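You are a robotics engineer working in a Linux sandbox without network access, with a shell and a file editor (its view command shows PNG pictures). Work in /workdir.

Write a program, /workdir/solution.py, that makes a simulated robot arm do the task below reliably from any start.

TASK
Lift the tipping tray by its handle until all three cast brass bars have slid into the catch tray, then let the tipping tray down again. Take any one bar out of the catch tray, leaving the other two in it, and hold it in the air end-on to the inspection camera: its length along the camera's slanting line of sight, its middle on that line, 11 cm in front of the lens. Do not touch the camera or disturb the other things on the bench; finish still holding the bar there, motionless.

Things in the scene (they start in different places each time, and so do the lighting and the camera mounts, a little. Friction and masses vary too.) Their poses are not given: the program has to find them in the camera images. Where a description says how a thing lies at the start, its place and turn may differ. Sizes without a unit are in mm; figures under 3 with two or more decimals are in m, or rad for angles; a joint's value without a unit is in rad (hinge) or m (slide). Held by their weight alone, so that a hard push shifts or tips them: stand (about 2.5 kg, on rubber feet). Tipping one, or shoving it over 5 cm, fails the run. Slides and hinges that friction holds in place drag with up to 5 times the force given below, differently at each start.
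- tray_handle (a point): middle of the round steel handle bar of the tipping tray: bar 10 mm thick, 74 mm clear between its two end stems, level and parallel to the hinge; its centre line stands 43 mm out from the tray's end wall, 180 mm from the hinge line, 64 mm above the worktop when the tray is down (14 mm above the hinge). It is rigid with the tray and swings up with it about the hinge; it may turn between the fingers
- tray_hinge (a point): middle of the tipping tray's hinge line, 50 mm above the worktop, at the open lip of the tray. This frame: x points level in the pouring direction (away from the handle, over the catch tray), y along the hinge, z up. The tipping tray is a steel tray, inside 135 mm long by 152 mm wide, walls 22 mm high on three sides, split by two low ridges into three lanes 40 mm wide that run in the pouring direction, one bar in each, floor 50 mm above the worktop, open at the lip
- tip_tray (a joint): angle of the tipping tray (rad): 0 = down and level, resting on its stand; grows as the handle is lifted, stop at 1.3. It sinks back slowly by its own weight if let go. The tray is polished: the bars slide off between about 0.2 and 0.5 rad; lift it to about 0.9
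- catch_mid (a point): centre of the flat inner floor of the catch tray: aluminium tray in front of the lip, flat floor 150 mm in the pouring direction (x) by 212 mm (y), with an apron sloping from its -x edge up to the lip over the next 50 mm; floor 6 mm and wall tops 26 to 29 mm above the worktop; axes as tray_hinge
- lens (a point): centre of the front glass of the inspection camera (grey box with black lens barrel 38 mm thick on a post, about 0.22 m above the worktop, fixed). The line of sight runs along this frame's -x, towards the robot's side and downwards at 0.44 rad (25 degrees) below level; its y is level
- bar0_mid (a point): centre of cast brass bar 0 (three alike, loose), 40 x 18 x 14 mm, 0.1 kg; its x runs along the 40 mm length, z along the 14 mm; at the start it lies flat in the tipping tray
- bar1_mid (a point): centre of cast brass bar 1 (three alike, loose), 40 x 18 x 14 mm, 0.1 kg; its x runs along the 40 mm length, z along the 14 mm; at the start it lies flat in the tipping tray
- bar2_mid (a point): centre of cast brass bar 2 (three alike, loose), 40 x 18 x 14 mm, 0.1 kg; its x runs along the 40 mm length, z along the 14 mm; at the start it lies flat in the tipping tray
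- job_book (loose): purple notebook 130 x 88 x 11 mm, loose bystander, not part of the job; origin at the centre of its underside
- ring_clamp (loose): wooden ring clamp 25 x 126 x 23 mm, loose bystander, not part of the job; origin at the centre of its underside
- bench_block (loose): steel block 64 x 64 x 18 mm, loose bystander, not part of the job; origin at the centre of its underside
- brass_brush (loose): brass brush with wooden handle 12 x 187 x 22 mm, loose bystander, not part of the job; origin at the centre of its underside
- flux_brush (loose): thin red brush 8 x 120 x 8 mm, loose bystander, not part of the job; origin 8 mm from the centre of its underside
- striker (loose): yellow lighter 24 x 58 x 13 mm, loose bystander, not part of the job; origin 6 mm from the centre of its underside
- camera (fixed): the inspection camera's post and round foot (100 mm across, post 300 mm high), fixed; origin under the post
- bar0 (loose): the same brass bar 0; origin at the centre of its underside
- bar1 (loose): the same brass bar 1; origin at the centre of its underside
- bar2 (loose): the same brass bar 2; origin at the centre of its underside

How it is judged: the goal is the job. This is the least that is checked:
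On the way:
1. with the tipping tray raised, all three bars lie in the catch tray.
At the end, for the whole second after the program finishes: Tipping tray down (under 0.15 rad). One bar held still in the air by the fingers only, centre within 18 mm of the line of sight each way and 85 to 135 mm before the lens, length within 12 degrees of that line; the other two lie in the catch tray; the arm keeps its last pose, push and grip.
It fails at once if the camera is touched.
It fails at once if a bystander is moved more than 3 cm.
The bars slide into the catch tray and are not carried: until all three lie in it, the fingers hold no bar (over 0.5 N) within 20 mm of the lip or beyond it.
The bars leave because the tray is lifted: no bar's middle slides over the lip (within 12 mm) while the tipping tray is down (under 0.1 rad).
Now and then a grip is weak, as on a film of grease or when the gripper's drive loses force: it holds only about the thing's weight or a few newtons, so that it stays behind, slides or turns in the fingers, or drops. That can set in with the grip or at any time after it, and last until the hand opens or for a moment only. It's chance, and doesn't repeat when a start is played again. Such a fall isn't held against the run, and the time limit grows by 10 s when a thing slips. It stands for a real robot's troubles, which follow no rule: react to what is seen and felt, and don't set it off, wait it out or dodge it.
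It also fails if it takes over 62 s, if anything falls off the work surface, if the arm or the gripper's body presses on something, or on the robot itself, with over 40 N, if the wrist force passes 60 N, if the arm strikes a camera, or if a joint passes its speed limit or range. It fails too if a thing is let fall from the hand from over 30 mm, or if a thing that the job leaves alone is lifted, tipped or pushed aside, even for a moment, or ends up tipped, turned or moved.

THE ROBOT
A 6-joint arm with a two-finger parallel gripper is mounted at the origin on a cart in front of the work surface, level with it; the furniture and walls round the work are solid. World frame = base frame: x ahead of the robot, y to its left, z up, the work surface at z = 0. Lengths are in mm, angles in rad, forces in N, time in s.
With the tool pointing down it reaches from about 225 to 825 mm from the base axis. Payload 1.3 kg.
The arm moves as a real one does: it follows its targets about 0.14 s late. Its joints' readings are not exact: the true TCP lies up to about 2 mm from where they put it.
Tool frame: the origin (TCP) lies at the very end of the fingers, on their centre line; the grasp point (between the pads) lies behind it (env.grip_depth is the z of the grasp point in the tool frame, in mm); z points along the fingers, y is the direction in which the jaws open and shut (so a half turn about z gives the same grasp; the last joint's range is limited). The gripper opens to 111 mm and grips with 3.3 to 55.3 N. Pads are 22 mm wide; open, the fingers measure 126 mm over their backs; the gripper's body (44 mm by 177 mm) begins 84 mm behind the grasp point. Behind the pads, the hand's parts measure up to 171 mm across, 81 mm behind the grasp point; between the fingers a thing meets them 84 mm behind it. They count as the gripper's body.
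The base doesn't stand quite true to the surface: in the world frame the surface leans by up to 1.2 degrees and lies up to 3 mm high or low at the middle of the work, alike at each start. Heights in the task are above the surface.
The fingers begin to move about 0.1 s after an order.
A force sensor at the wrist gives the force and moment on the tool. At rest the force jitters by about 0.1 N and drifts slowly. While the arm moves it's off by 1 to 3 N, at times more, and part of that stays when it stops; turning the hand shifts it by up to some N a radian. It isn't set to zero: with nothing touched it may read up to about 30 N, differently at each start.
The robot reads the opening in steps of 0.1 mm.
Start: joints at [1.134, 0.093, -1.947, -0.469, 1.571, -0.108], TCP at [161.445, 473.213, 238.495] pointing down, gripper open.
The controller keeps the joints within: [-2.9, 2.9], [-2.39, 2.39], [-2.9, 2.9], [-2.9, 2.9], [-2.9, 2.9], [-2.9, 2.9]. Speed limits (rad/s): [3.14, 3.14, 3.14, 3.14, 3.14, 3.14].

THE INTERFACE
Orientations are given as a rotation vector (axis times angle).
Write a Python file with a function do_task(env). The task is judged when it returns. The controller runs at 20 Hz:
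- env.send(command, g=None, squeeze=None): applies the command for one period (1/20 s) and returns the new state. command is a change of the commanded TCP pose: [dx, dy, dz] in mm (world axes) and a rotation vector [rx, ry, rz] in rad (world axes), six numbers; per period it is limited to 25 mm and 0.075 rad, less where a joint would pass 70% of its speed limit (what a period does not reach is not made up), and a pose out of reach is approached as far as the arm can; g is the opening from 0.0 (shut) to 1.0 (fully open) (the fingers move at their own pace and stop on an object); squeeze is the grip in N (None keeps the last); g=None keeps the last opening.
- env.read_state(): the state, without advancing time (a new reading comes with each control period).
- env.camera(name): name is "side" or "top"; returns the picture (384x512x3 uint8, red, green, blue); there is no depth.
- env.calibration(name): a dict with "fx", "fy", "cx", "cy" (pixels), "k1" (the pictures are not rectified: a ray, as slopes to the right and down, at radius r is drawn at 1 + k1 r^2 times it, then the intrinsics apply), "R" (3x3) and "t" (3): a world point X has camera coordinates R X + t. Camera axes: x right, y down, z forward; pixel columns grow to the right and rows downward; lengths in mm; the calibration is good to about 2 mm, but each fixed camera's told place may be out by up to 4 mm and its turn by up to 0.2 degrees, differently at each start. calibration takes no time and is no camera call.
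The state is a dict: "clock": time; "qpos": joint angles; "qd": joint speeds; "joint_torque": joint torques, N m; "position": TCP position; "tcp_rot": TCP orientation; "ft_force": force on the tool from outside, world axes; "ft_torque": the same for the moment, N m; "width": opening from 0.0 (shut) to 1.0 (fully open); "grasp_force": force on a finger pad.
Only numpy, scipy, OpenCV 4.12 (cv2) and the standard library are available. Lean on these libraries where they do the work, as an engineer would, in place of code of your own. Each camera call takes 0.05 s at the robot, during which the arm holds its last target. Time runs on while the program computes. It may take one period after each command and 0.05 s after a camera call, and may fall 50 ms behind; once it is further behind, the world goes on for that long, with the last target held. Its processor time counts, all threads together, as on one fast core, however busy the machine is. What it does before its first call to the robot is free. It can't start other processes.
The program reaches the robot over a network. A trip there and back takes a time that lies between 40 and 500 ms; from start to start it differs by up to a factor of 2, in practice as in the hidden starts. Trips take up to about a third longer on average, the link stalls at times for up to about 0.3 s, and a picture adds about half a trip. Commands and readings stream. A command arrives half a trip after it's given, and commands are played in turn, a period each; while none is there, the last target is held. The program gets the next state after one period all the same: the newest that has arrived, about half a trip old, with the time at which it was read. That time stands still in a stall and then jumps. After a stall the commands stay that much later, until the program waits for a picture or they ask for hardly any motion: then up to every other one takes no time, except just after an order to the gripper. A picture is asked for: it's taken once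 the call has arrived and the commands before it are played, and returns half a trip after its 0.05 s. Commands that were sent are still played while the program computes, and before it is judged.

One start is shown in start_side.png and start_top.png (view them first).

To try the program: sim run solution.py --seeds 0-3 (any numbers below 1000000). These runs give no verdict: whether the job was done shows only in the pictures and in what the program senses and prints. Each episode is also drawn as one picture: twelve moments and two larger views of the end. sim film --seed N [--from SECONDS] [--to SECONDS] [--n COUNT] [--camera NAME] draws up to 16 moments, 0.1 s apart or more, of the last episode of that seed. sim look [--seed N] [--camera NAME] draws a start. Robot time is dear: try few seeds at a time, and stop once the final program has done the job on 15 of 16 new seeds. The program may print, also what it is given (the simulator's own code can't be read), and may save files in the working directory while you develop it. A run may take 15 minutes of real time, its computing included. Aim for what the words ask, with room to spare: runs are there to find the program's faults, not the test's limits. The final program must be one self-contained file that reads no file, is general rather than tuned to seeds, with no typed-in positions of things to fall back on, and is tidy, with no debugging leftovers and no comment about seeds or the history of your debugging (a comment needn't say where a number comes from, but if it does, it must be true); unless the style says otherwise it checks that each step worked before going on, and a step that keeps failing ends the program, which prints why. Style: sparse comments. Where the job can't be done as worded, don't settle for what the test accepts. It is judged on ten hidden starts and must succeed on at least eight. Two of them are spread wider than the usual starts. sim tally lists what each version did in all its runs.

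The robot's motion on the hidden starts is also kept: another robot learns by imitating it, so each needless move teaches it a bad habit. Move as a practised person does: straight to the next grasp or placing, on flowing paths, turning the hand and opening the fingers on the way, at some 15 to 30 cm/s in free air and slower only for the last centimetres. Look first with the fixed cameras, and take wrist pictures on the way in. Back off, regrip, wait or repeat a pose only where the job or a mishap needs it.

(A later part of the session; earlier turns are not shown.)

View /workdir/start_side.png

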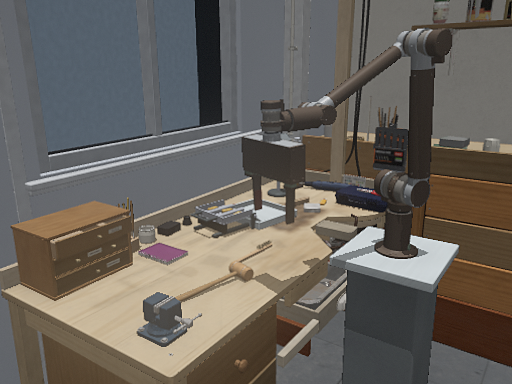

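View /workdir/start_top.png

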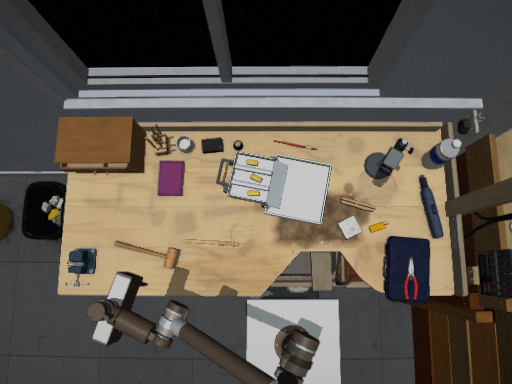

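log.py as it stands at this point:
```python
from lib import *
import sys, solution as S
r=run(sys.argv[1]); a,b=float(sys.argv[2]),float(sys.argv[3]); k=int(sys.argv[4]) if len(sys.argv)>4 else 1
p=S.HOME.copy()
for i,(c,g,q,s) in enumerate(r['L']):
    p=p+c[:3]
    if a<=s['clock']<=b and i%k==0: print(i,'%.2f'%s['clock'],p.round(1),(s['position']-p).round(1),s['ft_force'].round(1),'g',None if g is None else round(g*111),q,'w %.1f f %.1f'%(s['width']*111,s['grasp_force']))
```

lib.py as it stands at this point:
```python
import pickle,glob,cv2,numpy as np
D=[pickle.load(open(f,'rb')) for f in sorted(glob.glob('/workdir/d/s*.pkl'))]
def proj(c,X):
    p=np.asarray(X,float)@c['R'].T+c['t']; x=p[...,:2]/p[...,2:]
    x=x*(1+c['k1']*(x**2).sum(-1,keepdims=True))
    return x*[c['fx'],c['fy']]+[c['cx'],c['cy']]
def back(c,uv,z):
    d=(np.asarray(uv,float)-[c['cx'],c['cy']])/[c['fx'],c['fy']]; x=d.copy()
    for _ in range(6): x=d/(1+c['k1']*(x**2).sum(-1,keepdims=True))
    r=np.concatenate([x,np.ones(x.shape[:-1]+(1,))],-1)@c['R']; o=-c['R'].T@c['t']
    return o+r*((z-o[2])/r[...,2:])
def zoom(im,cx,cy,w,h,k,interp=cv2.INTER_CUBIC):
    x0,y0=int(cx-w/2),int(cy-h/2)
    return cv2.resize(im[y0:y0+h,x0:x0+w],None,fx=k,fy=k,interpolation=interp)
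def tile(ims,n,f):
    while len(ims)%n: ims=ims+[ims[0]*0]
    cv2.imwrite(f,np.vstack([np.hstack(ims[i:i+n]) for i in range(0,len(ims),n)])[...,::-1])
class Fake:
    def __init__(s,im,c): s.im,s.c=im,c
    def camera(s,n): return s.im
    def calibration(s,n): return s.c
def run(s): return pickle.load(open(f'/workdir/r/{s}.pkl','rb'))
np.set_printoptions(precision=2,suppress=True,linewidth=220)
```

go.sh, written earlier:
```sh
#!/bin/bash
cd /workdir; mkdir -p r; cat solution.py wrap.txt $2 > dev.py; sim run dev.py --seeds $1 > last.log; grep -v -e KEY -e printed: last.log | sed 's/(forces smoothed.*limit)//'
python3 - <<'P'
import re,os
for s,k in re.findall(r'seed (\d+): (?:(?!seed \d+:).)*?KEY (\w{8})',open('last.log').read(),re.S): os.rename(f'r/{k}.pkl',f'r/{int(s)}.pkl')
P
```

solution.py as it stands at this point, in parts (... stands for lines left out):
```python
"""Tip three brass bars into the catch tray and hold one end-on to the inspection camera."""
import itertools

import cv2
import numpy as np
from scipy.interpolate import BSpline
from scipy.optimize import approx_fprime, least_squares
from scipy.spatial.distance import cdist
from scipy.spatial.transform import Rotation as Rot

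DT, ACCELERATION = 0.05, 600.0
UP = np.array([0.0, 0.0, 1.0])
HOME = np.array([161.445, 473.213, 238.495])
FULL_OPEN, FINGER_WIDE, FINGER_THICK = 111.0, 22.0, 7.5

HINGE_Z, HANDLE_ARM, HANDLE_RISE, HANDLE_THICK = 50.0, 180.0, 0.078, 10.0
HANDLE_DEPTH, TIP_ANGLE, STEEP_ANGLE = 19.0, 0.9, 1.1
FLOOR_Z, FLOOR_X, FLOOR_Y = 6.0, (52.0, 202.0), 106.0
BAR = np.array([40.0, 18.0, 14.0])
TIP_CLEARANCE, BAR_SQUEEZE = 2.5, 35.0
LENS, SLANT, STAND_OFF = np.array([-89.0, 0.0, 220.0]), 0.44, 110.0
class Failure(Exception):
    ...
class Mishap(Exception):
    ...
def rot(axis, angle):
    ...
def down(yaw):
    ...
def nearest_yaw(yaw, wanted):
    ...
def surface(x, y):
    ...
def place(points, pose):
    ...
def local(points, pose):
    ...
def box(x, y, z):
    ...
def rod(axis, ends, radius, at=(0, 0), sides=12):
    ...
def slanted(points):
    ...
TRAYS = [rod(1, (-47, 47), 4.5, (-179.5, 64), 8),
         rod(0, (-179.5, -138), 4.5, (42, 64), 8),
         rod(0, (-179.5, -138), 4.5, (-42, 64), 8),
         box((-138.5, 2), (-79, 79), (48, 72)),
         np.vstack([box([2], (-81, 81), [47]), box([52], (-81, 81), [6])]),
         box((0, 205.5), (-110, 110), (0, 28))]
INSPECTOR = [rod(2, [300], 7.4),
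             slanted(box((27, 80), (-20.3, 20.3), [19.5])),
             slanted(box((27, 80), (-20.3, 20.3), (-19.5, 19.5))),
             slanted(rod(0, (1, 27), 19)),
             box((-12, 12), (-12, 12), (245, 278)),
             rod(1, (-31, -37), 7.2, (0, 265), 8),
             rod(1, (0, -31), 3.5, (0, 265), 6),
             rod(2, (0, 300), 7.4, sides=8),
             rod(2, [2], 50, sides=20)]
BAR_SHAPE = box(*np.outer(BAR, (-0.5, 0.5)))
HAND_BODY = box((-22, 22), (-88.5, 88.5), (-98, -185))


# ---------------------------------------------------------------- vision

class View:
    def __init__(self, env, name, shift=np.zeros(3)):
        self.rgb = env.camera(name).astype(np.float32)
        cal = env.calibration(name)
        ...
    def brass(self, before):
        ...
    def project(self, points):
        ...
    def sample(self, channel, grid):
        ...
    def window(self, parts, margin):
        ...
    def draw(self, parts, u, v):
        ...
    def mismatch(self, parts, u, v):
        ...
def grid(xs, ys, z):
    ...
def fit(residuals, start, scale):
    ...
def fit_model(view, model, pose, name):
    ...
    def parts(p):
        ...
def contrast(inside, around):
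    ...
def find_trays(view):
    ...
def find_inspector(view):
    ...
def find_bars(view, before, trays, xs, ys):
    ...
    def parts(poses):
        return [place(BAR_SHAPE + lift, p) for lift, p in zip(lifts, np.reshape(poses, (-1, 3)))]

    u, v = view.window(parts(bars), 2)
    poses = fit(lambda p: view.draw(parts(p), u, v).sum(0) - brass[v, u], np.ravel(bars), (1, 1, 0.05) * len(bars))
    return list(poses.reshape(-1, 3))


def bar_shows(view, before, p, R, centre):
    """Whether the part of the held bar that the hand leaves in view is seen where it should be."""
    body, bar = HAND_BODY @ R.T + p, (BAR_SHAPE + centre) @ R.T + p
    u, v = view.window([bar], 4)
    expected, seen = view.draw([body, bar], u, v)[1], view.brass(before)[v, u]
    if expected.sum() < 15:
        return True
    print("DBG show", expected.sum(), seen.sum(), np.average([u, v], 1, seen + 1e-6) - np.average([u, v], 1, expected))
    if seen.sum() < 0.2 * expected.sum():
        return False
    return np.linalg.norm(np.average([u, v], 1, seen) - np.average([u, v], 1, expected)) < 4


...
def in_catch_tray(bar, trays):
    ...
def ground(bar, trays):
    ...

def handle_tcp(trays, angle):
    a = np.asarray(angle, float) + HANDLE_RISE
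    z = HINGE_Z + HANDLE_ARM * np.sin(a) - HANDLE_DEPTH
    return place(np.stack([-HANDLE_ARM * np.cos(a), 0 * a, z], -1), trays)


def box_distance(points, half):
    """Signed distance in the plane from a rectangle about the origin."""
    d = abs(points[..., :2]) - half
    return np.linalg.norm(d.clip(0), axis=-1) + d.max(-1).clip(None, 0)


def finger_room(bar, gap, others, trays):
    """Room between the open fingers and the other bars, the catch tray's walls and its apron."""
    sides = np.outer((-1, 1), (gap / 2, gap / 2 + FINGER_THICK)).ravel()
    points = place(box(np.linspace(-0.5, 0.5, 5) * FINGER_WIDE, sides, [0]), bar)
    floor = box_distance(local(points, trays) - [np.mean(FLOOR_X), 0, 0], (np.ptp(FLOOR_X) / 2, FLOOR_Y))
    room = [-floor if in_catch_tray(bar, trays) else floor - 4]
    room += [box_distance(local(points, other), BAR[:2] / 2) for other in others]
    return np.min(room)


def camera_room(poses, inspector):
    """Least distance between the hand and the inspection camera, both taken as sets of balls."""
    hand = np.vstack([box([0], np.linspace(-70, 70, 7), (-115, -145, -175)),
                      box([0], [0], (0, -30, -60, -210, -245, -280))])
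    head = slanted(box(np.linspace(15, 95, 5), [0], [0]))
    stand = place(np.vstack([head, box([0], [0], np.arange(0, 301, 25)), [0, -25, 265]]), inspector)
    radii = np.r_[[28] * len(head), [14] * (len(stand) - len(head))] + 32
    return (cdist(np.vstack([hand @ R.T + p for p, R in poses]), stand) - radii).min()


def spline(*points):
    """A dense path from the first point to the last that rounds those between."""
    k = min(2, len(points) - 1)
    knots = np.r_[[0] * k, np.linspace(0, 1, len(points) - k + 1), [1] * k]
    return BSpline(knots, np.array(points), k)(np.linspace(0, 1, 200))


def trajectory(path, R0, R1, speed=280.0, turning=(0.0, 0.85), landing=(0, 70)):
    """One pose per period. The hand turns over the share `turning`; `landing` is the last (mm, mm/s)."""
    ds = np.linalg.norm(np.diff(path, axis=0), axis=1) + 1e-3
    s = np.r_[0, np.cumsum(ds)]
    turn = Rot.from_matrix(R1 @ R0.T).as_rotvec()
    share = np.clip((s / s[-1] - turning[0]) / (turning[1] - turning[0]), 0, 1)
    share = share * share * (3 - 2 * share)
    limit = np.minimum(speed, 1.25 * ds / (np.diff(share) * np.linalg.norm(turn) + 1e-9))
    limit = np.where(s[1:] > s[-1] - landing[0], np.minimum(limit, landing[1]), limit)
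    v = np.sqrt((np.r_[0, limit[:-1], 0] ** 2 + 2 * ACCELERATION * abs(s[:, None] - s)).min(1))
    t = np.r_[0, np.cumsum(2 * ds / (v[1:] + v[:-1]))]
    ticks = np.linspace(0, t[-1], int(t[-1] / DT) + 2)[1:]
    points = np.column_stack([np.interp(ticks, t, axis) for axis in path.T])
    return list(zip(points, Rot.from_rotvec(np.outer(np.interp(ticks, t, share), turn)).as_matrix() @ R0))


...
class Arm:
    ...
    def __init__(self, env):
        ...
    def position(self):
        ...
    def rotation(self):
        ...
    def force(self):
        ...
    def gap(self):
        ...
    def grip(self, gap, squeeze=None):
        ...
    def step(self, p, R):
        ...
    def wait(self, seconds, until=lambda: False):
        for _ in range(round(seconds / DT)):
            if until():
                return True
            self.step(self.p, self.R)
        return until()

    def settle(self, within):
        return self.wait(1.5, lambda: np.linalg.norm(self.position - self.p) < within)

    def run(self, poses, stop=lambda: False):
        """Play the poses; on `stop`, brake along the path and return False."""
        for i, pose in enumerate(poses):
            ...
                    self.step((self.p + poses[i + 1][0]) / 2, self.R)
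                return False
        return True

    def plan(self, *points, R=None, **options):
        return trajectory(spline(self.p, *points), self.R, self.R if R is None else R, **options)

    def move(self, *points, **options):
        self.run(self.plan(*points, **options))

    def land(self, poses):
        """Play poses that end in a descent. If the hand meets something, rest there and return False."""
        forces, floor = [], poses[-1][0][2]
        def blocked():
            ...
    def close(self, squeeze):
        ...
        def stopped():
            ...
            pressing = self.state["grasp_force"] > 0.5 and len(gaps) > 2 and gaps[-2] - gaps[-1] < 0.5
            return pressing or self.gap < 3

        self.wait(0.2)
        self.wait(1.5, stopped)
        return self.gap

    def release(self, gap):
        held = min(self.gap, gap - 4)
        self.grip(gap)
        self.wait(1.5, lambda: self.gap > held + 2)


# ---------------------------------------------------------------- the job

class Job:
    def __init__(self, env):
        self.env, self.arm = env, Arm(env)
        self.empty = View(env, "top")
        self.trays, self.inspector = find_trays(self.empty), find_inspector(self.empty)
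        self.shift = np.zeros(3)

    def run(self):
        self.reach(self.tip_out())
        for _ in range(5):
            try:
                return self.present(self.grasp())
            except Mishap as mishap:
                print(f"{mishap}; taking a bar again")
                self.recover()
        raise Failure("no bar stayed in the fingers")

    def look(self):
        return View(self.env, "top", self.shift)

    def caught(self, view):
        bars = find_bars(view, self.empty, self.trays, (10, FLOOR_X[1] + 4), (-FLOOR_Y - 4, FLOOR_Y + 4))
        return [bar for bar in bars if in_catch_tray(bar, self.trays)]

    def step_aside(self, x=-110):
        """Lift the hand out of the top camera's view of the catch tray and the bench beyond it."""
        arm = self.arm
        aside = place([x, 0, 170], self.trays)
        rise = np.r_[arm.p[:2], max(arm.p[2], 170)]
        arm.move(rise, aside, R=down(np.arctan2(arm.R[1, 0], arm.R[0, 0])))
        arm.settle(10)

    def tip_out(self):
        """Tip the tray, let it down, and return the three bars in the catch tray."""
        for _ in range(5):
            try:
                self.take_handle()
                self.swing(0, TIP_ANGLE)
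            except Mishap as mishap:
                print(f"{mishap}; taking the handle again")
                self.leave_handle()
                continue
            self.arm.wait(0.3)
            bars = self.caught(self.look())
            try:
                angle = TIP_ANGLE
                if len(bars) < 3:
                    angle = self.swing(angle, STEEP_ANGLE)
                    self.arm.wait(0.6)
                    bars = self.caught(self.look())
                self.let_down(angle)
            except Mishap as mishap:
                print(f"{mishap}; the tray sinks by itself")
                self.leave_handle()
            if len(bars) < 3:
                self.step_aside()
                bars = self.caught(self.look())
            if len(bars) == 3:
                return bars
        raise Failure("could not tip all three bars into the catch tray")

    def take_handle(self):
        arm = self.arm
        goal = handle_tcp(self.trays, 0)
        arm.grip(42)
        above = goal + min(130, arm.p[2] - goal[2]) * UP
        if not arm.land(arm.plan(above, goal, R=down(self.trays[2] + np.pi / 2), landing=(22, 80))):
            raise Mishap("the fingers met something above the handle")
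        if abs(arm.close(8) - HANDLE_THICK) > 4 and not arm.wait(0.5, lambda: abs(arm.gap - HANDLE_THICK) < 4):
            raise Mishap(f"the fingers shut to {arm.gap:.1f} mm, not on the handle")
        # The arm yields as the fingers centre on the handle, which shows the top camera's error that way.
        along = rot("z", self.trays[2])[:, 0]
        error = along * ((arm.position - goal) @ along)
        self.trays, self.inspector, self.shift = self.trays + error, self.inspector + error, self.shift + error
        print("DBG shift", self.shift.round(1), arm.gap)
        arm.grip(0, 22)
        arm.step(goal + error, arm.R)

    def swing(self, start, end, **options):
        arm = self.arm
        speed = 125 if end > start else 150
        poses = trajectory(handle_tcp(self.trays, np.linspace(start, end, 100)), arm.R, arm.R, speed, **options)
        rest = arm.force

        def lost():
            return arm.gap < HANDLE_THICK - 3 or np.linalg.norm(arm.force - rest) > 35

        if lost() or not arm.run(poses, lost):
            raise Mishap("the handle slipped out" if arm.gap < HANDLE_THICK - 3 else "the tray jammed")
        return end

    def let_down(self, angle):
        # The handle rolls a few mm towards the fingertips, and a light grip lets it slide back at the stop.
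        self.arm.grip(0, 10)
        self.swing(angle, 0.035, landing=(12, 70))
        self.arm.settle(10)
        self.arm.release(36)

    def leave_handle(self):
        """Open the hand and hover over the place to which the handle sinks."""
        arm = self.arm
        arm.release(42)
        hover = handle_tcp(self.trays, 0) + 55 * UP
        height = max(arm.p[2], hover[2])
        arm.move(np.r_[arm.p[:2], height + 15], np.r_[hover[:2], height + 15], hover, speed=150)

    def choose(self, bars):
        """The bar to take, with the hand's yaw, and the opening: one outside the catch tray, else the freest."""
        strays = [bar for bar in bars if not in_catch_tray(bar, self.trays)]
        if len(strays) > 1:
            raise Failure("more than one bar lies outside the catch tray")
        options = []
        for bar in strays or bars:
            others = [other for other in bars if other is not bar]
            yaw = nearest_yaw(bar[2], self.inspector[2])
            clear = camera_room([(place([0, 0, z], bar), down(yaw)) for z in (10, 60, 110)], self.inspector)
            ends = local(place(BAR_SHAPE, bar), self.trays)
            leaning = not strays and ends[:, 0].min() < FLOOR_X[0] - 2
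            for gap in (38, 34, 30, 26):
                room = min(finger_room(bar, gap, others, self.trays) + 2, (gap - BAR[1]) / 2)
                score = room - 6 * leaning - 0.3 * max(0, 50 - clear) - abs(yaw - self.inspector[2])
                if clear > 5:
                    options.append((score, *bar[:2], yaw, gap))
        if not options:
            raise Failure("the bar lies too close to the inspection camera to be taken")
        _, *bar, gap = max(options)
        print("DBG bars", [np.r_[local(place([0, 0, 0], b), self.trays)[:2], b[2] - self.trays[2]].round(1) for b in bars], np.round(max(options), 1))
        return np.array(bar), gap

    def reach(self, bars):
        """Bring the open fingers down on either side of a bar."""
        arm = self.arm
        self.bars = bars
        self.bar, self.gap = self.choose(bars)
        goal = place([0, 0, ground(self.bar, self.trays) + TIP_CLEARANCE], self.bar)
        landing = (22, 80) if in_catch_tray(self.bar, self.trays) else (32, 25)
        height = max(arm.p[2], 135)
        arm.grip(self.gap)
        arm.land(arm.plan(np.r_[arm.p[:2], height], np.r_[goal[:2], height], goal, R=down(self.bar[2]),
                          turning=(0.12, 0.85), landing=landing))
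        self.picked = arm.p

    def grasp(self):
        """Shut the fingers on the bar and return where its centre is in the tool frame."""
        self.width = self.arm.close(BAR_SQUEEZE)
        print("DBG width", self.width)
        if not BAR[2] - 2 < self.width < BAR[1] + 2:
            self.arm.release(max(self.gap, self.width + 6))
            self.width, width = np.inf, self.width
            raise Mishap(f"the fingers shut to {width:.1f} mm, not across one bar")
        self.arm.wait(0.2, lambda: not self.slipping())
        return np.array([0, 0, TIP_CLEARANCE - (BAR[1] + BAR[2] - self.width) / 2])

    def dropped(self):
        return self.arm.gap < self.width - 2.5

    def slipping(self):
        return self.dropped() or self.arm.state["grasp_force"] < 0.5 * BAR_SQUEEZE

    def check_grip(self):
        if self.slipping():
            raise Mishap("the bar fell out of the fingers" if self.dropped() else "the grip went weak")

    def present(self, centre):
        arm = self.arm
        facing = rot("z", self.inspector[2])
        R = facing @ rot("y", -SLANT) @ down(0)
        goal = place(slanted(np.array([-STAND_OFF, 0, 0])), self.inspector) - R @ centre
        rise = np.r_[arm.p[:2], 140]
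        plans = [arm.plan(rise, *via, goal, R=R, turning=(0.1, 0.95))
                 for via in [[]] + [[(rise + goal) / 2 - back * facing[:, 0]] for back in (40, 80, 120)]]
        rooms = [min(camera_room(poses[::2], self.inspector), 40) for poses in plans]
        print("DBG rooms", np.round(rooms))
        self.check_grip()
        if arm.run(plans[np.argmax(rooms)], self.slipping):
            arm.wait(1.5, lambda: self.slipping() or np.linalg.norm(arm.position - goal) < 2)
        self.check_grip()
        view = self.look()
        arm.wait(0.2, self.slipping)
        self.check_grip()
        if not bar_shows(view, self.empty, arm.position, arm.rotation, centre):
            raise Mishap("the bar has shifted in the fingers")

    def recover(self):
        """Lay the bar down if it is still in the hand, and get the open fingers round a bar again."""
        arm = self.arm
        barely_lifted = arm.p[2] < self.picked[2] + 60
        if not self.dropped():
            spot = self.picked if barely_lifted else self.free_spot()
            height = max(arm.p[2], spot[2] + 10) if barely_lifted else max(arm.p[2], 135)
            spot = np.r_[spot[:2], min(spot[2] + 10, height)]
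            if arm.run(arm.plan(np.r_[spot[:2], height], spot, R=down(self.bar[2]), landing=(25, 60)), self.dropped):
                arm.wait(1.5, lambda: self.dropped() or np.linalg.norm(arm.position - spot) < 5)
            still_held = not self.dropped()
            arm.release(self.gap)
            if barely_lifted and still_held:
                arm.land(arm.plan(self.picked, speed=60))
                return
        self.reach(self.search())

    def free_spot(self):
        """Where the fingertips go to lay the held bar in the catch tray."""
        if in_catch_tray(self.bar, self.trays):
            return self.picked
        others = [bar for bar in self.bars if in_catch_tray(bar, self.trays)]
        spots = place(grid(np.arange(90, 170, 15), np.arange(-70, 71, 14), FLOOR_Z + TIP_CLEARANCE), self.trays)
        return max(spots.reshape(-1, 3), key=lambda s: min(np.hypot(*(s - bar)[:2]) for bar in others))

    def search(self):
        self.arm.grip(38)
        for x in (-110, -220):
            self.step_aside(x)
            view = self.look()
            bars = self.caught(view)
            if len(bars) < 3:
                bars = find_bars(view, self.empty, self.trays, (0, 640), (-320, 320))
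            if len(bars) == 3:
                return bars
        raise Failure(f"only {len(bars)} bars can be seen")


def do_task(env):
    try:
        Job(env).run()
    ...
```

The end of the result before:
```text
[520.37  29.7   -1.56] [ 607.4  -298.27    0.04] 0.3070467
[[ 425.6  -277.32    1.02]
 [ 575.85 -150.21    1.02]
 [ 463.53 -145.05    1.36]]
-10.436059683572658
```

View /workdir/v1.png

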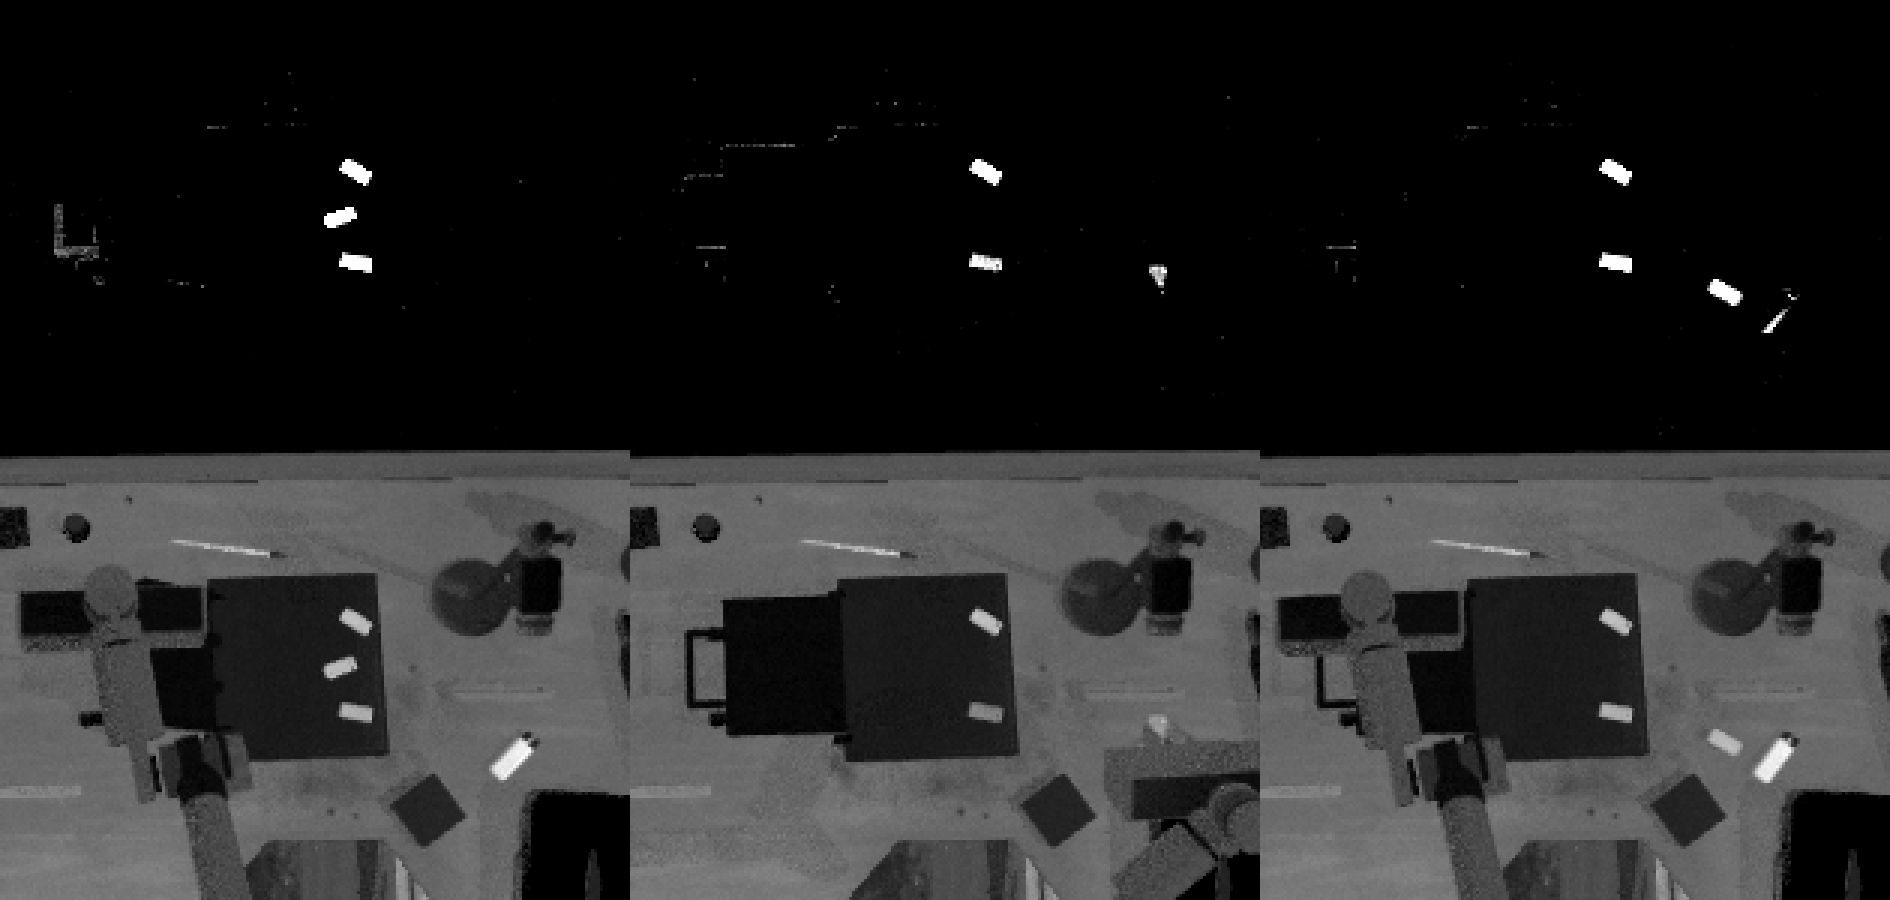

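```bash
cd /workdir; python3 - <<'E'
s=open('solution.py').read()
def rep(a,b):
    global s
    assert s.count(a)==1,a
    s=s.replace(a,b)
def between(a,b,new):
    global s
    i=s.index(a); j=s.index(b,i); s=s[:i]+new+s[j:]
between("def box_distance(","def finger_room",'''def box_distance(points, half):
    """Signed distance from a rectangle or box about the origin."""
    d = abs(points[..., :len(half)]) - half
    return np.linalg.norm(d.clip(0), axis=-1) + d.max(-1).clip(None, 0)


''')
between("def camera_room(","def spline",'''def camera_room(poses, inspector):
    """Least distance from the hand and wrist link to the inspection camera, taken as a set of balls."""
    head = slanted(box(np.linspace(10, 90, 6), [0], [0]))
    stand = place(np.vstack([head, box([0], [0], np.arange(0, 301, 20)), [0, -28, 265]]), inspector)
    radii = np.r_[23, [28] * (len(head) - 1), [13] * (len(stand) - len(head))]
    room = np.inf
    for p, R in poses:
        for z, half in ((-45, (20, 27, 55)), (-141, (22, 89, 46)), (-240, (38, 38, 60))):
            room = min(room, (box_distance((stand - p) @ R - z * UP, half) - radii).min())
        link = p - 255 * R[:, 2] + WRIST_LINK @ rot("z", np.arctan2(p[1], p[0])).T
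        room = min(room, (cdist(link, stand) - radii).min() - 40)
    return room


''')
rep("HAND_BODY = box((-22, 22), (-88.5, 88.5), (-98, -185))\n","HAND_BODY = box((-22, 22), (-88.5, 88.5), (-98, -185))\nWRIST_LINK = np.array([(-60, 0, 0), (-120, 0, 0), (-170, 0, 0), (-170, -45, 0), (-170, -90, 0)])\n")
rep("self.reach(self.tip_out())\n        for _ in range(5):\n            try:\n                return self.present(self.grasp())","self.reach(self.tip_out())\n        for _ in range(5):\n            try:\n                self.grasp()\n                return self.present()")
between("    def leave_handle(","    def search(",'''    def leave_handle(self):
        """Open the hand and hover over the place to which the handle sinks."""
        arm = self.arm
        arm.release(42)
        hover = handle_tcp(self.trays, 0) + 45 * UP
        arm.move(np.r_[hover[:2], max(arm.p[2], hover[2])], hover, speed=150)

    def choose(self, bars):
        """The grasp to make: on a bar outside the catch tray if there is one, else on the freest."""
        strays = [bar for bar in bars if not in_catch_tray(bar, self.trays)]
        if len(strays) > 1:
            raise Failure("more than one bar lies outside the catch tray")
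        options = []
        for bar in strays or bars:
            others = [other for other in bars if other is not bar]
            room, gap = max((min(finger_room(bar, gap, others, self.trays) + 2, (gap - BAR[1]) / 2), gap)
                            for gap in (38, 34, 30, 26))
            on_apron = not strays and local(place(BAR_SHAPE, bar), self.trays)[:, 0].min() < FLOOR_X[0] - 2
            turn = nearest_yaw(bar[2], self.inspector[2]) - self.inspector[2]
            # A leaning hand is for a bar that lies close under the camera.
            for turn, lean in ((turn, 0.0), (turn, 0.4), (turn - np.copysign(np.pi, turn), 0.4)):
                R = down(self.inspector[2] + turn) @ rot("y", -lean)
                height = TIP_CLEARANCE + FINGER_WIDE / 2 * np.sin(lean)
                tip = place([0, 0, ground(bar, self.trays) + height], bar)
                clear = camera_room([(tip - back * R[:, 2], R) for back in (0, 40, 80, 120)], self.inspector)
                score = room - 6 * on_apron - 0.5 * max(0, 40 - clear) - abs(turn) - 15 * lean
                if clear > 10 and abs(turn) < 2.2:
                    options.append((score, Grasp(tip, R, gap, lean, height, bool(strays), others)))
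        if not options:
            raise Failure("the bar lies too close to the inspection camera to be taken")
        print("DBG bars", [np.r_[local(place([0, 0, 0], b), self.trays)[:2], b[2] - self.trays[2]].round(1).tolist() for b in bars], [round(float(o[0]),1) for o in options])
        return max(options, key=lambda option: option[0])[1]

    def route(self, first, last, goal, R, **options):
        """Poses to the goal by way of two points, swinging wide of the inspection camera if need be."""
        away = -rot("z", self.inspector[2])[:, 0] + rot("z", self.inspector[2])[:, 1] / 2
        best = (-np.inf, None)
        for wide in (0, 40, 80, 120):
            via = [first] + [(first + last) / 2 + wide * away] * (wide > 0) + [last] * (last is not goal)
            poses = self.arm.plan(*via, goal, R=R, **options)
            best = max(best, (camera_room(poses[::3] + poses[-1:], self.inspector), poses), key=lambda b: b[0])
            if best[0] > 35:
                break
        print("DBG room", wide, round(best[0]))
        if best[0] < 8:
            raise Failure("there is no way past the inspection camera")
        return best[1]

    def reach(self, bars):
        """Bring the open fingers down on either side of a bar."""
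        arm = self.arm
        hold = self.hold = self.choose(bars)
        arm.grip(hold.gap)
        arm.land(self.route(np.r_[arm.p[:2], max(arm.p[2], 135)], hold.tip - 125 * hold.R[:, 2], hold.tip, hold.R,
                            turning=(0.12, 0.8), landing=(32, 25) if hold.stray else (22, 80)))
        hold.tip = arm.p

    def grasp(self):
        self.width = self.arm.close(BAR_SQUEEZE)
        print("DBG width", self.width)
        if not self.holding():
            raise Mishap(f"the fingers shut to {self.width:.1f} mm, not across one bar")
        self.arm.wait(0.2, lambda: not self.slipping())
        self.check_grip()

    def holding(self):
        return BAR[2] - 2 < self.width < BAR[1] + 2 and abs(self.arm.gap - self.width) < 2.5

    def slipping(self):
        return not self.holding() or self.arm.state["grasp_force"] < 0.5 * BAR_SQUEEZE

    def check_grip(self):
        if self.slipping():
            raise Mishap("the grip went weak" if self.holding() else "the bar fell out of the fingers")

    def present(self):
        arm, hold = self.arm, self.hold
        sight = rot("z", self.inspector[2]) @ rot("y", -SLANT)
        R = sight @ down(0) @ rot("y", -hold.lean)
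        target = place(slanted(np.array([-STAND_OFF, 0, 0])), self.inspector)
        tall = BAR[1] + BAR[2] - self.width
        goal = target + sight[:, 2] * (hold.height - tall / 2)
        if arm.run(self.route(arm.p - 130 * arm.R[:, 2], goal, goal, R, turning=(0.1, 0.95)), self.slipping):
            arm.wait(2, lambda: self.slipping() or np.linalg.norm(arm.position - goal) < 2)
        self.check_grip()
        view = self.look()
        arm.wait(0.2, self.slipping)
        self.check_grip()
        if np.linalg.norm(arm.position - goal) > 6 or Rot.from_matrix(arm.rotation @ R.T).magnitude() > 0.06:
            raise Failure("the arm did not reach the pose in front of the camera")
        if not bar_shows(view, self.empty, HAND_BODY @ R.T + goal, BAR_SHAPE @ sight.T + target):
            raise Mishap("the bar has shifted in the fingers")

    def recover(self):
        """Lay the bar down if it is still in the hand, and get the open fingers round a bar again."""
        arm, hold = self.arm, self.hold
        weak = self.slipping()
        if self.holding():
            self.lay_down()
        in_place = weak and self.holding()
        arm.release(max(hold.gap, arm.gap + 6))
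        if in_place:
            arm.land(arm.plan(hold.tip, speed=60))
        else:
            self.reach(self.search())

    def lay_down(self):
        """Bring the bar back to just above where it lay or, if it was a stray, a free spot in the catch tray."""
        arm, hold = self.arm, self.hold
        lifted = arm.p[2] - hold.tip[2]
        if hold.stray and lifted > 90:
            spots = place(grid(np.arange(90, 170, 15), np.arange(-70, 71, 14), FLOOR_Z + hold.height), self.trays)
            spots = spots.reshape(-1, 3)
            hold.tip = spots[cdist(spots[:, :2], np.array(hold.others)[:, :2]).min(1).argmax()]
            hold.stray = False
        goal = hold.tip - np.clip(lifted, 0, 10) * hold.R[:, 2]
        poses = self.route(arm.p, hold.tip - lifted * hold.R[:, 2], goal, hold.R, landing=(25, 70))
        if arm.run(poses, lambda: not self.holding()):
            arm.wait(1.5, lambda: not self.holding() or np.linalg.norm(arm.position - goal) < 5)

''')
rep('''def bar_shows(view, before, p, R, centre):''','''def bar_shows(view, before, body, bar):''')
rep("    body, bar = HAND_BODY @ R.T + p, (BAR_SHAPE + centre) @ R.T + p\n","")
rep("import itertools\n","import itertools\nfrom dataclasses import dataclass\n")
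rep('''class Job:
''','''@dataclass
class Grasp:
    tip: np.ndarray
    R: np.ndarray
    gap: float
    lean: float
    height: float  # of the TCP over the bar's underside
    stray: bool
    others: list


class Job:
''')
rep("        self.shift = np.zeros(3)\n","        self.shift = np.zeros(3)\n        self.hold = self.width = None\n")
between("    def step_aside(","    def tip_out(",'''    def step_aside(self, x=-110):
        """Lift the hand out of the top camera's view of the catch tray and the bench beyond it."""
        arm = self.arm
        aside = place([x, 0, 170], self.trays)
        rise = arm.p - max(0, 160 - arm.p[2]) * arm.R[:, 2]
        yaw = np.clip(np.arctan2(arm.R[1, 0], arm.R[0, 0]), -1.4, 0.8)
        arm.run(self.route(rise, aside, aside, down(yaw), turning=(0.3, 1)))
        arm.settle(10)

''')
open('solution.py','w').write(s)
E
sed -i "s/elif t<F\['t'\]+(.35 if m\[0\]=='h' else .15): g=(16 if m\[0\]=='h' else 24)\/111/elif t<F['t']+(.7 if m[0]=='h' else .15): g=(50 if m[0]=='h' else 24)\/111/; s/'hup':q==22 and g==0 and z>150/'hup':q==22 and g==0 and z>100/" fault.txt
cat > f.sh <<'E'
cd /workdir; (cat fault.txt; echo "MODES=['$2']") > f.txt; ./go.sh $1 f.txt | grep -v -e '1 run'
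E
sh f.sh 20 dropend; sh f.sh 15 hup; python3 log.py 15 3.8 9 3; sim film --seed 15 --from 4 --to 8.5 --n 16 --camera side
```

```text
seed 20: ran (24.5 s, 0.45 s of it while the program computed)
  peaks : {'wrist_N': 8.01, 'joint_speed': 0.55}
    MODE dropend
    DBG shift [-0.1  5.5  0. ] 9.617602591792656
    DBG bars [[180.6, 53.7, 2.6], [174.3, -58.5, 2.9], [157.6, -2.7, 0.4]] [2.0, -4.0, 8.7, 2.7, 8.8, 2.1]
    DBG room 0 103
    DBG width 17.728833693304534
    DBG room 0 61
    FAULT at 12.1833 [ 420. -298.  166.]
    the bar fell out of the fingers; taking a bar again
    DBG room 0 69
    DBG bars [[180.4, 53.7, 2.6], [305.1, -100.8, 2.7], [174.3, -58.5, 2.9]] [-8.5, 1.9]
    DBG room 80 36
    DBG width 17.49708423326134
    DBG room 120 39
seed 20 drawn, picture: /workdir/pics/film_37_20.png
seed 15: ran (14.53 s, 0.23 s of it while the program computed)
  peaks : {'wrist_N': 8.37, 'joint_speed': 0.55}
    MODE hup
    DBG shift [-0.3 -1.7  0. ] 9.617602591792656
    FAULT at 4.35 [581. 292. 103.]
    the handle slipped out; the tray sinks by itself
    DBG bars [[120.8, -51.7, 0.0], [118.1, 2.5, 0.1], [116.6, 49.3, -0.0]] [8.7, 2.7, 2.2, 8.8, 2.8, 2.1, 8.6, 2.6, 2.2]
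    DBG room 0 228
    DBG width 17.728833693304534
    DBG room 0 77
    DBG show 34.969006 30.241474 [-0.46352309  1.06186685]
seed 15 drawn, picture: /workdir/pics/film_38_15.png
69 3.80 [583.3 301.6  68.9] [  1.5   3.1 -22.9] [-1.4 -3.7  1.8] g 0 22 w 9.4 f 22.0
72 3.95 [582.5 297.   86.5] [  1.9   6.5 -29.2] [ 5.9 -1.9 -0.5] g 0 22 w 9.4 f 22.0
75 4.09 [581.3 290.8 103.5] [  0.8  10.1 -31.1] [ 4.6 -1.4 -1.8] g 0 22 w 9.4 f 22.0
78 4.25 [579.9 282.8 119.8] [  1.6  13.  -28.6] [ 6.  -0.9 -1.6] g 0 22 w 9.4 f 22.0
81 4.40 [578.1 273.3 135.2] [  2.3  16.  -26.8] [ 5.8 -2.4  0.1] g 50 22 w 9.4 f 22.0
84 4.55 [576.1 262.3 149.6] [  3.1  19.  -24.7] [ 2.8 -2.3  1.3] g 50 22 w 10.0 f 1.3
87 4.70 [573.8 249.9 162.7] [  1.7  24.7 -19.9] [ 0.4 -2.8  3.4] g 50 22 w 29.1 f 0.0
90 4.84 [571.3 236.3 174.4] [  3.1  23.  -17.7] [-0.7 -3.4  2. ] g 50 22 w 47.7 f 0.0
93 5.00 [569.8 228.2 180.5] [  3.7  12.2 -10.4] [-0.6 -3.1  3.5] g 50 22 w 49.9 f 0.0
96 5.15 [569.6 227.3 181.1] [ 2.9 -0.2 -2.1] [-1.5 -3.4  3.2] g 0 22 w 49.9 f 0.0
99 5.30 [569.6 227.3 181.1] [ 0.8 -1.1 -0.2] [-0.7 -3.2  2.8] g 0 22 w 44.6 f 0.0
102 5.67 [569.9 229.  179.9] [-1.3  0.8  1. ] [-1.1 -3.1  2.7] g 0 10 w 0.6 f 0.0
105 5.82 [569.9 229.  179.9] [-1.5  1.3  0.9] [-1.4 -3.2  3. ] g 42 10 w 0.5 f 0.0
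108 5.97 [570.  229.7 179.9] [-1.7  0.5  0.9] [-1.2 -3.4  2.7] g 42 10 w 13.9 f 0.0
111 6.12 [571.9 239.8 179.4] [ -3.4 -10.    1.4] [-1.3 -3.7  3. ] g 42 10 w 36.8 f 0.0
114 6.27 [575.6 259.6 175.3] [ -4.3 -28.6   5.2] [-0.6 -3.4  3.8] g 42 10 w 41.8 f 0.0
117 6.42 [579.  278.2 165.2] [ -2.  -33.2  12.7] [-0.9 -4.8  4.2] g 42 10 w 41.9 f 0.0
120 6.57 [581.6 292.1 149. ] [ -5.5 -18.8  19.5] [-2.4 -2.2  3.1] g 42 10 w 41.9 f 0.0
123 6.57 [583.1 300.3 129.2] [ -7.1 -27.   39.3] [-2.4 -2.2  3.1] g 42 10 w 41.9 f 0.0
126 6.87 [583.8 304.1 108. ] [ -4.1 -10.6  40.6] [-1.2 -2.9  3. ] g 42 10 w 41.9 f 0.0
129 7.02 [583.9 304.9  93.6] [ -0.  -11.3  52.2] [-1.9 -2.7  4.6] g 42 10 w 41.9 f 0.0
132 7.17 [583.9 304.9  91.6] [ 3.3 -5.2 37.4] [-0.1 -4.1  2.3] g 38 10 w 41.9 f 0.0
135 7.32 [583.5 302.2 101.9] [2.3 3.8 6.3] [-1.6 -4.2  3. ] g 38 10 w 41.9 f 0.0
138 7.47 [580.4 285.  117.3] [  4.2  20.9 -22.7] [-0.7 -3.1  3.2] g 38 10 w 41.9 f 0.0
141 7.61 [574.4 250.7 128.1] [ 10.3  55.  -34.8] [-1.  -3.   3.7] g 38 10 w 38.7 f 0.0
144 7.77 [568.  214.  132.8] [ 12.5  88.7 -34.1] [-1.2 -3.3  2.1] g 38 10 w 38.0 f 0.0
147 7.92 [563.1 186.6 134.3] [ 16.   95.6 -17. ] [ 0.7 -3.9  4. ] g 38 10 w 38.0 f 0.0
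150 8.07 [559.  163.  134.7] [14.  83.7 -7.5] [-1.6 -2.   4.7] g 38 10 w 38.0 f 0.0
153 8.22 [555.  140.6 134.1] [13.  69.  -2.5] [-1.3 -3.   4.6] g 38 10 w 38.0 f 0.0
156 8.37 [551.1 118.1 131.8] [13.6 58.6  1.4] [-2.4 -5.   2.8] g 38 10 w 38.0 f 0.0
159 8.52 [546.8  94.1 126.6] [12.5 62.5  7. ] [-1.  -5.   3.4] g 38 10 w 38.0 f 0.0
162 8.67 [541.9  66.  115.3] [13.2 69.  17.7] [-2.4 -2.7  2.4] g 38 10 w 38.0 f 0.0
165 8.82 [536.6  35.7  89.9] [14.5 76.7 40.5] [-3.3 -3.8  1.1] g 38 10 w 38.0 f 0.0
168 8.97 [533.6  19.   58.4] [13.1 69.7 66.1] [-2.8 -3.6  3.7] g 38 10 w 38.0 f 0.0
picture: /workdir/pics/part_0_15.png
```

View /workdir/pics/part_0_15.png

View /workdir/pics/film_37_20.png

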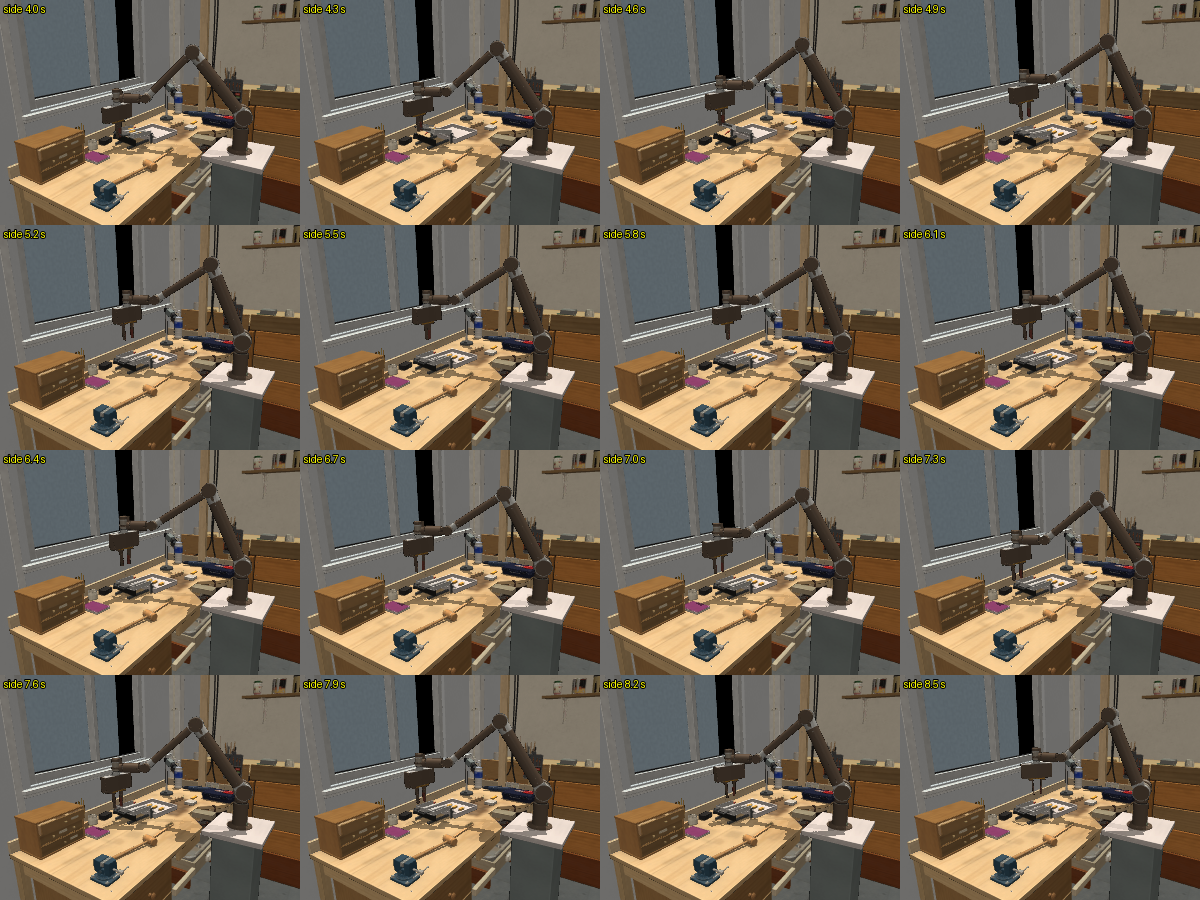

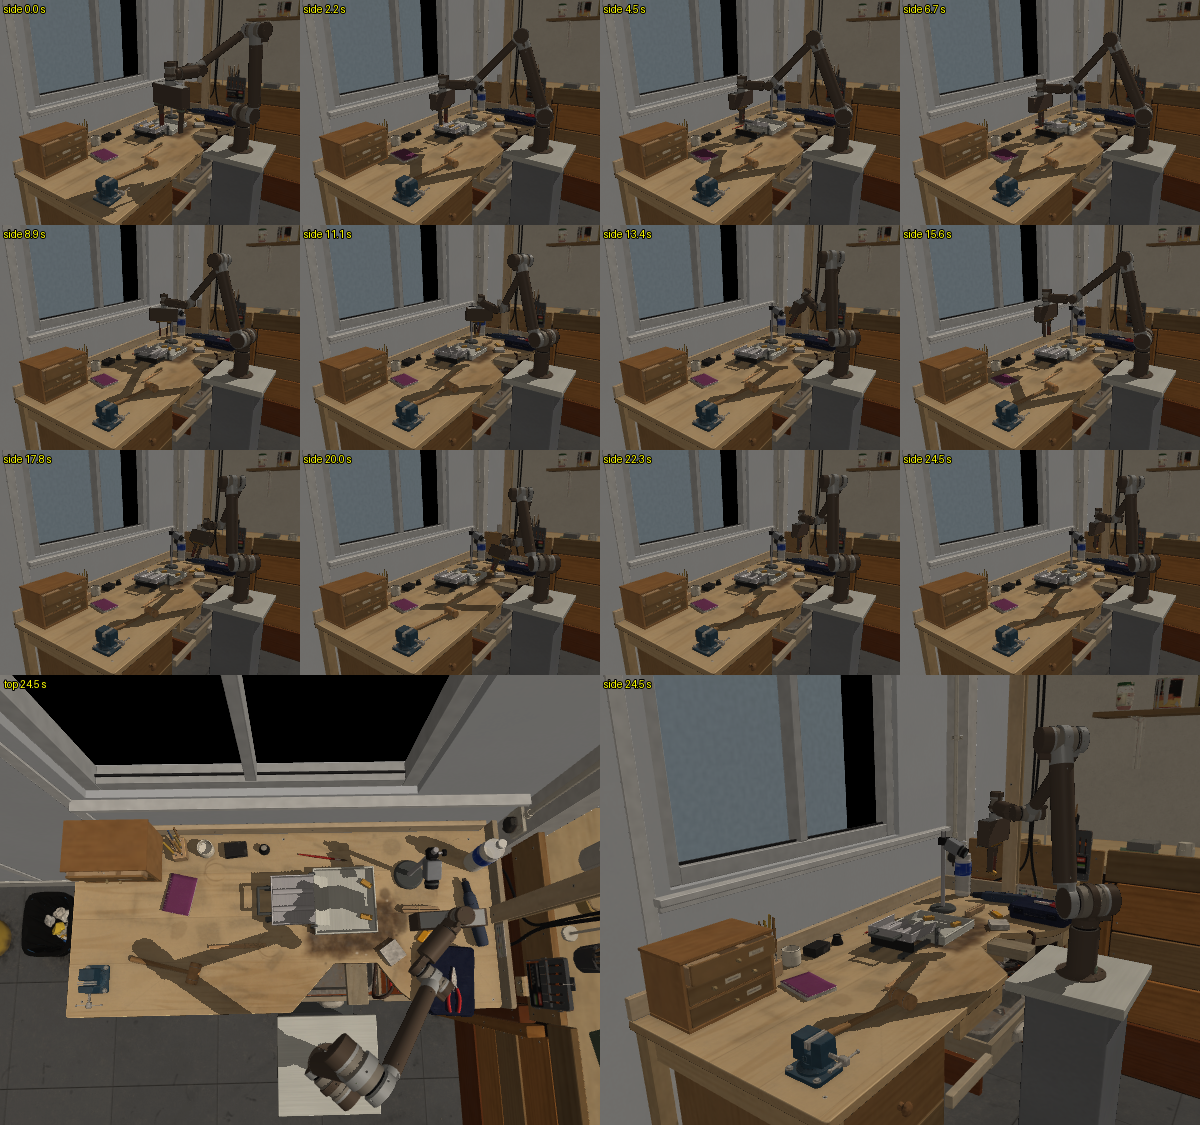

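```bash
cd /workdir; python3 - <<'E'
s=open('solution.py').read()
def rep(a,b):
    global s
    assert s.count(a)==1,a
    s=s.replace(a,b)
def between(a,b,new):
    global s
    i=s.index(a); j=s.index(b,i); s=s[:i]+new+s[j:]
between("    def tip_out(","    def take_handle(",'''    def tip_out(self):
        """Tip the tray, let it down, and return the three bars in the catch tray."""
        for _ in range(5):
            try:
                self.take_handle()
                angle, bars = self.pour()
            except Mishap as mishap:
                print(f"{mishap}; taking the handle again")
                self.arm.release(42, enough=28)
                continue
            self.let_down(angle)
            if len(bars) < 3:
                self.step_aside()
                bars = self.caught(self.look())
            if len(bars) == 3:
                return bars
        raise Failure("could not tip all three bars into the catch tray")

''')
between("    def swing(","    def choose(",'''    def has_handle(self):
        return abs(self.arm.gap - HANDLE_THICK) < 4

    def swing(self, start, end, **options):
        arm, rest = self.arm, self.arm.force
        poses = trajectory(handle_tcp(self.trays, np.linspace(start, end, 100)), arm.R, arm.R, **options)
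        if not arm.run(poses, lambda: not self.has_handle() or np.linalg.norm(arm.force - rest) > 35):
            raise Mishap("the tray jammed" if self.has_handle() else "the handle slipped out")

    def pour(self):
        """Lift the tray, further if a bar is missing, and return its angle and the bars caught."""
        for start, angle in ((0, TIP_ANGLE), (TIP_ANGLE, STEEP_ANGLE)):
            self.swing(start, angle, speed=125)
            self.arm.wait(0.6 if start else 0.25)
            view = self.look()
            self.arm.wait(DT)
            if not self.has_handle():
                raise Mishap("the handle slipped out")
            bars = self.caught(view)
            if len(bars) == 3:
                break
        return angle, bars

    def let_down(self, angle):
        # The handle has rolled a few mm towards the fingertips; a light grip lets it slide back at the stop.
        self.arm.grip(0, 10)
        try:
            self.swing(angle, 0.035, speed=150, landing=(12, 70))
            self.arm.settle(10)
            self.arm.release(36)
        except Mishap as mishap:
            print(f"{mishap}; the tray sinks by itself")
            self.arm.release(36, enough=30)

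''')
rep('''        if abs(arm.close(8) - HANDLE_THICK) > 4 and not arm.wait(0.5, lambda: abs(arm.gap - HANDLE_THICK) < 4):
''','''        arm.close(8)
        if not arm.wait(0.5, self.has_handle):
''')
between("    def release(","\n\n# -----",'''    def release(self, gap, enough=0):
        """Open the fingers to `gap`, going on as soon as they have let go or stand `enough` apart."""
        enough = min(max(enough, self.gap + 2), gap - 2)
        self.grip(gap)
        self.wait(1.5, lambda: self.gap > enough)
''')
rep('''    limit = np.minimum(speed, 1.25 * ds / (np.diff(share) * np.linalg.norm(turn) + 1e-9))
''','''    hand_turn = np.diff(share) * np.linalg.norm(turn)
    wrist_turn = abs(np.diff(share * turn[2] - np.arctan2(path[:, 1], path[:, 0])))
    limit = ds / np.max([ds / speed, hand_turn / HAND_RATE, wrist_turn / WRIST_RATE], axis=0)
''')
rep("DT, ACCELERATION = 0.05, 600.0\n","DT, ACCELERATION, HAND_RATE, WRIST_RATE = 0.05, 600.0, 1.25, 1.65\n")
rep('''            arm.wait(2, lambda: self.slipping() or np.linalg.norm(arm.position - goal) < 2)
        self.check_grip()
''','''            arm.wait(2, lambda: self.slipping() or arm.near(goal, R, 2))
        self.check_grip()
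        if not arm.near(goal, R, 4):
            arm.p, arm.R = arm.position, arm.rotation
            arm.run(arm.plan(goal, R=R, speed=80))
            if not arm.wait(2, lambda: arm.near(goal, R, 4)):
                raise Failure("the arm cannot reach the pose in front of the camera")
''')
between("        if np.linalg.norm(arm.position - goal) > 6","        if not bar_shows","")
rep('''    def settle(self''','''    def near(self, p, R, within):
        turn = Rot.from_matrix(self.rotation @ R.T).magnitude()
        return np.linalg.norm(self.position - p) < within and turn < within / 100

    def settle(self''')
between("    def move(self","    def land(","")
rep("        arm.release(max(hold.gap, arm.gap + 6))\n","        arm.release(min(max(hold.gap, arm.gap + 6), FULL_OPEN))\n")
open('solution.py','w').write(s)
E
cat > stress.py <<'E'
from lib import *
import solution as S, io, contextlib
data=[(d['top'],d['ctop']) for d in D]+[(r['P'][0][2],r['top']) for r in (run(int(f[2:-4])) for f in glob.glob('r/*.pkl') if int(f[2:-4])>11)]
rng=np.random.default_rng(0)
def both(im,c):
    v=S.View(Fake(im,c),''); return S.find_trays(v),S.find_inspector(v),v
tg=lambda c:S.place(S.slanted(np.array([-110.,0,0])),c)
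def wall(im,c,v,cam):
    uv=np.dstack(np.meshgrid(np.arange(512),np.arange(384))); X=back(c,uv,0)
    vv,u=np.mgrid[:384,:512].reshape(2,-1); cov=v.draw([S.place(p,cam) for p in S.INSPECTOR],u,vv).sum(0).reshape(384,512)
    m=((X[...,0]>cam[0]+75)*(1-cov))[...,None]; return im*(1-m)+m*np.array([88,88,90])
tests={'dark':lambda i,*a:i*.55,'bright':lambda i,*a:i*1.3,'warm':lambda i,*a:i*[1.08,1,.87],'cold':lambda i,*a:i*[.9,1,1.12],'haze':lambda i,*a:i*.65+45,'gamma':lambda i,*a:255*(i/255)**1.4,'wall':wall}
base=[both(*d) for d in data]
for n,f in tests.items():
    E=[]
    for (im,c),(t,k,v) in zip(data,base):
        j=np.clip(f(im.astype(float),c,v,k)+rng.normal(0,2,im.shape),0,255).astype('u1')
        try: a,b,_=both(j,c); E.append([np.linalg.norm(S.handle_tcp(a,0)-S.handle_tcp(t,0)),np.linalg.norm(tg(b)-tg(k)),abs(b[2]-k[2])*57.3])
        except S.Failure as e: print(n,e)
    print(n,len(E),np.max(E,0),np.median(E,0))
E
OMP_NUM_THREADS=1 OPENBLAS_NUM_THREADS=1 python3 stress.py
```

```text
dark 21 [  0.45 602.66  92.46] [0.21 0.66 0.23]
bright 21 [  0.19 470.45  96.  ] [0.1  0.27 0.1 ]
warm 21 [  0.37 603.99 108.91] [0.16 0.91 0.3 ]
cold 21 [0.21 1.51 0.51] [0.09 0.49 0.14]
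haze cannot find the inspection camera (best overlap 0.49)
haze 20 [823.32 612.28  57.63] [688.19   2.3    0.74]
gamma cannot find the trays (best overlap 0.51)
gamma 20 [0.46 2.91 1.06] [0.11 1.08 0.38]
wall cannot find the trays (best overlap 0.46)
wall cannot find the trays (best overlap 0.39)
wall 19 [  0.14 629.03 146.22] [  0.05 470.14 101.31]
```

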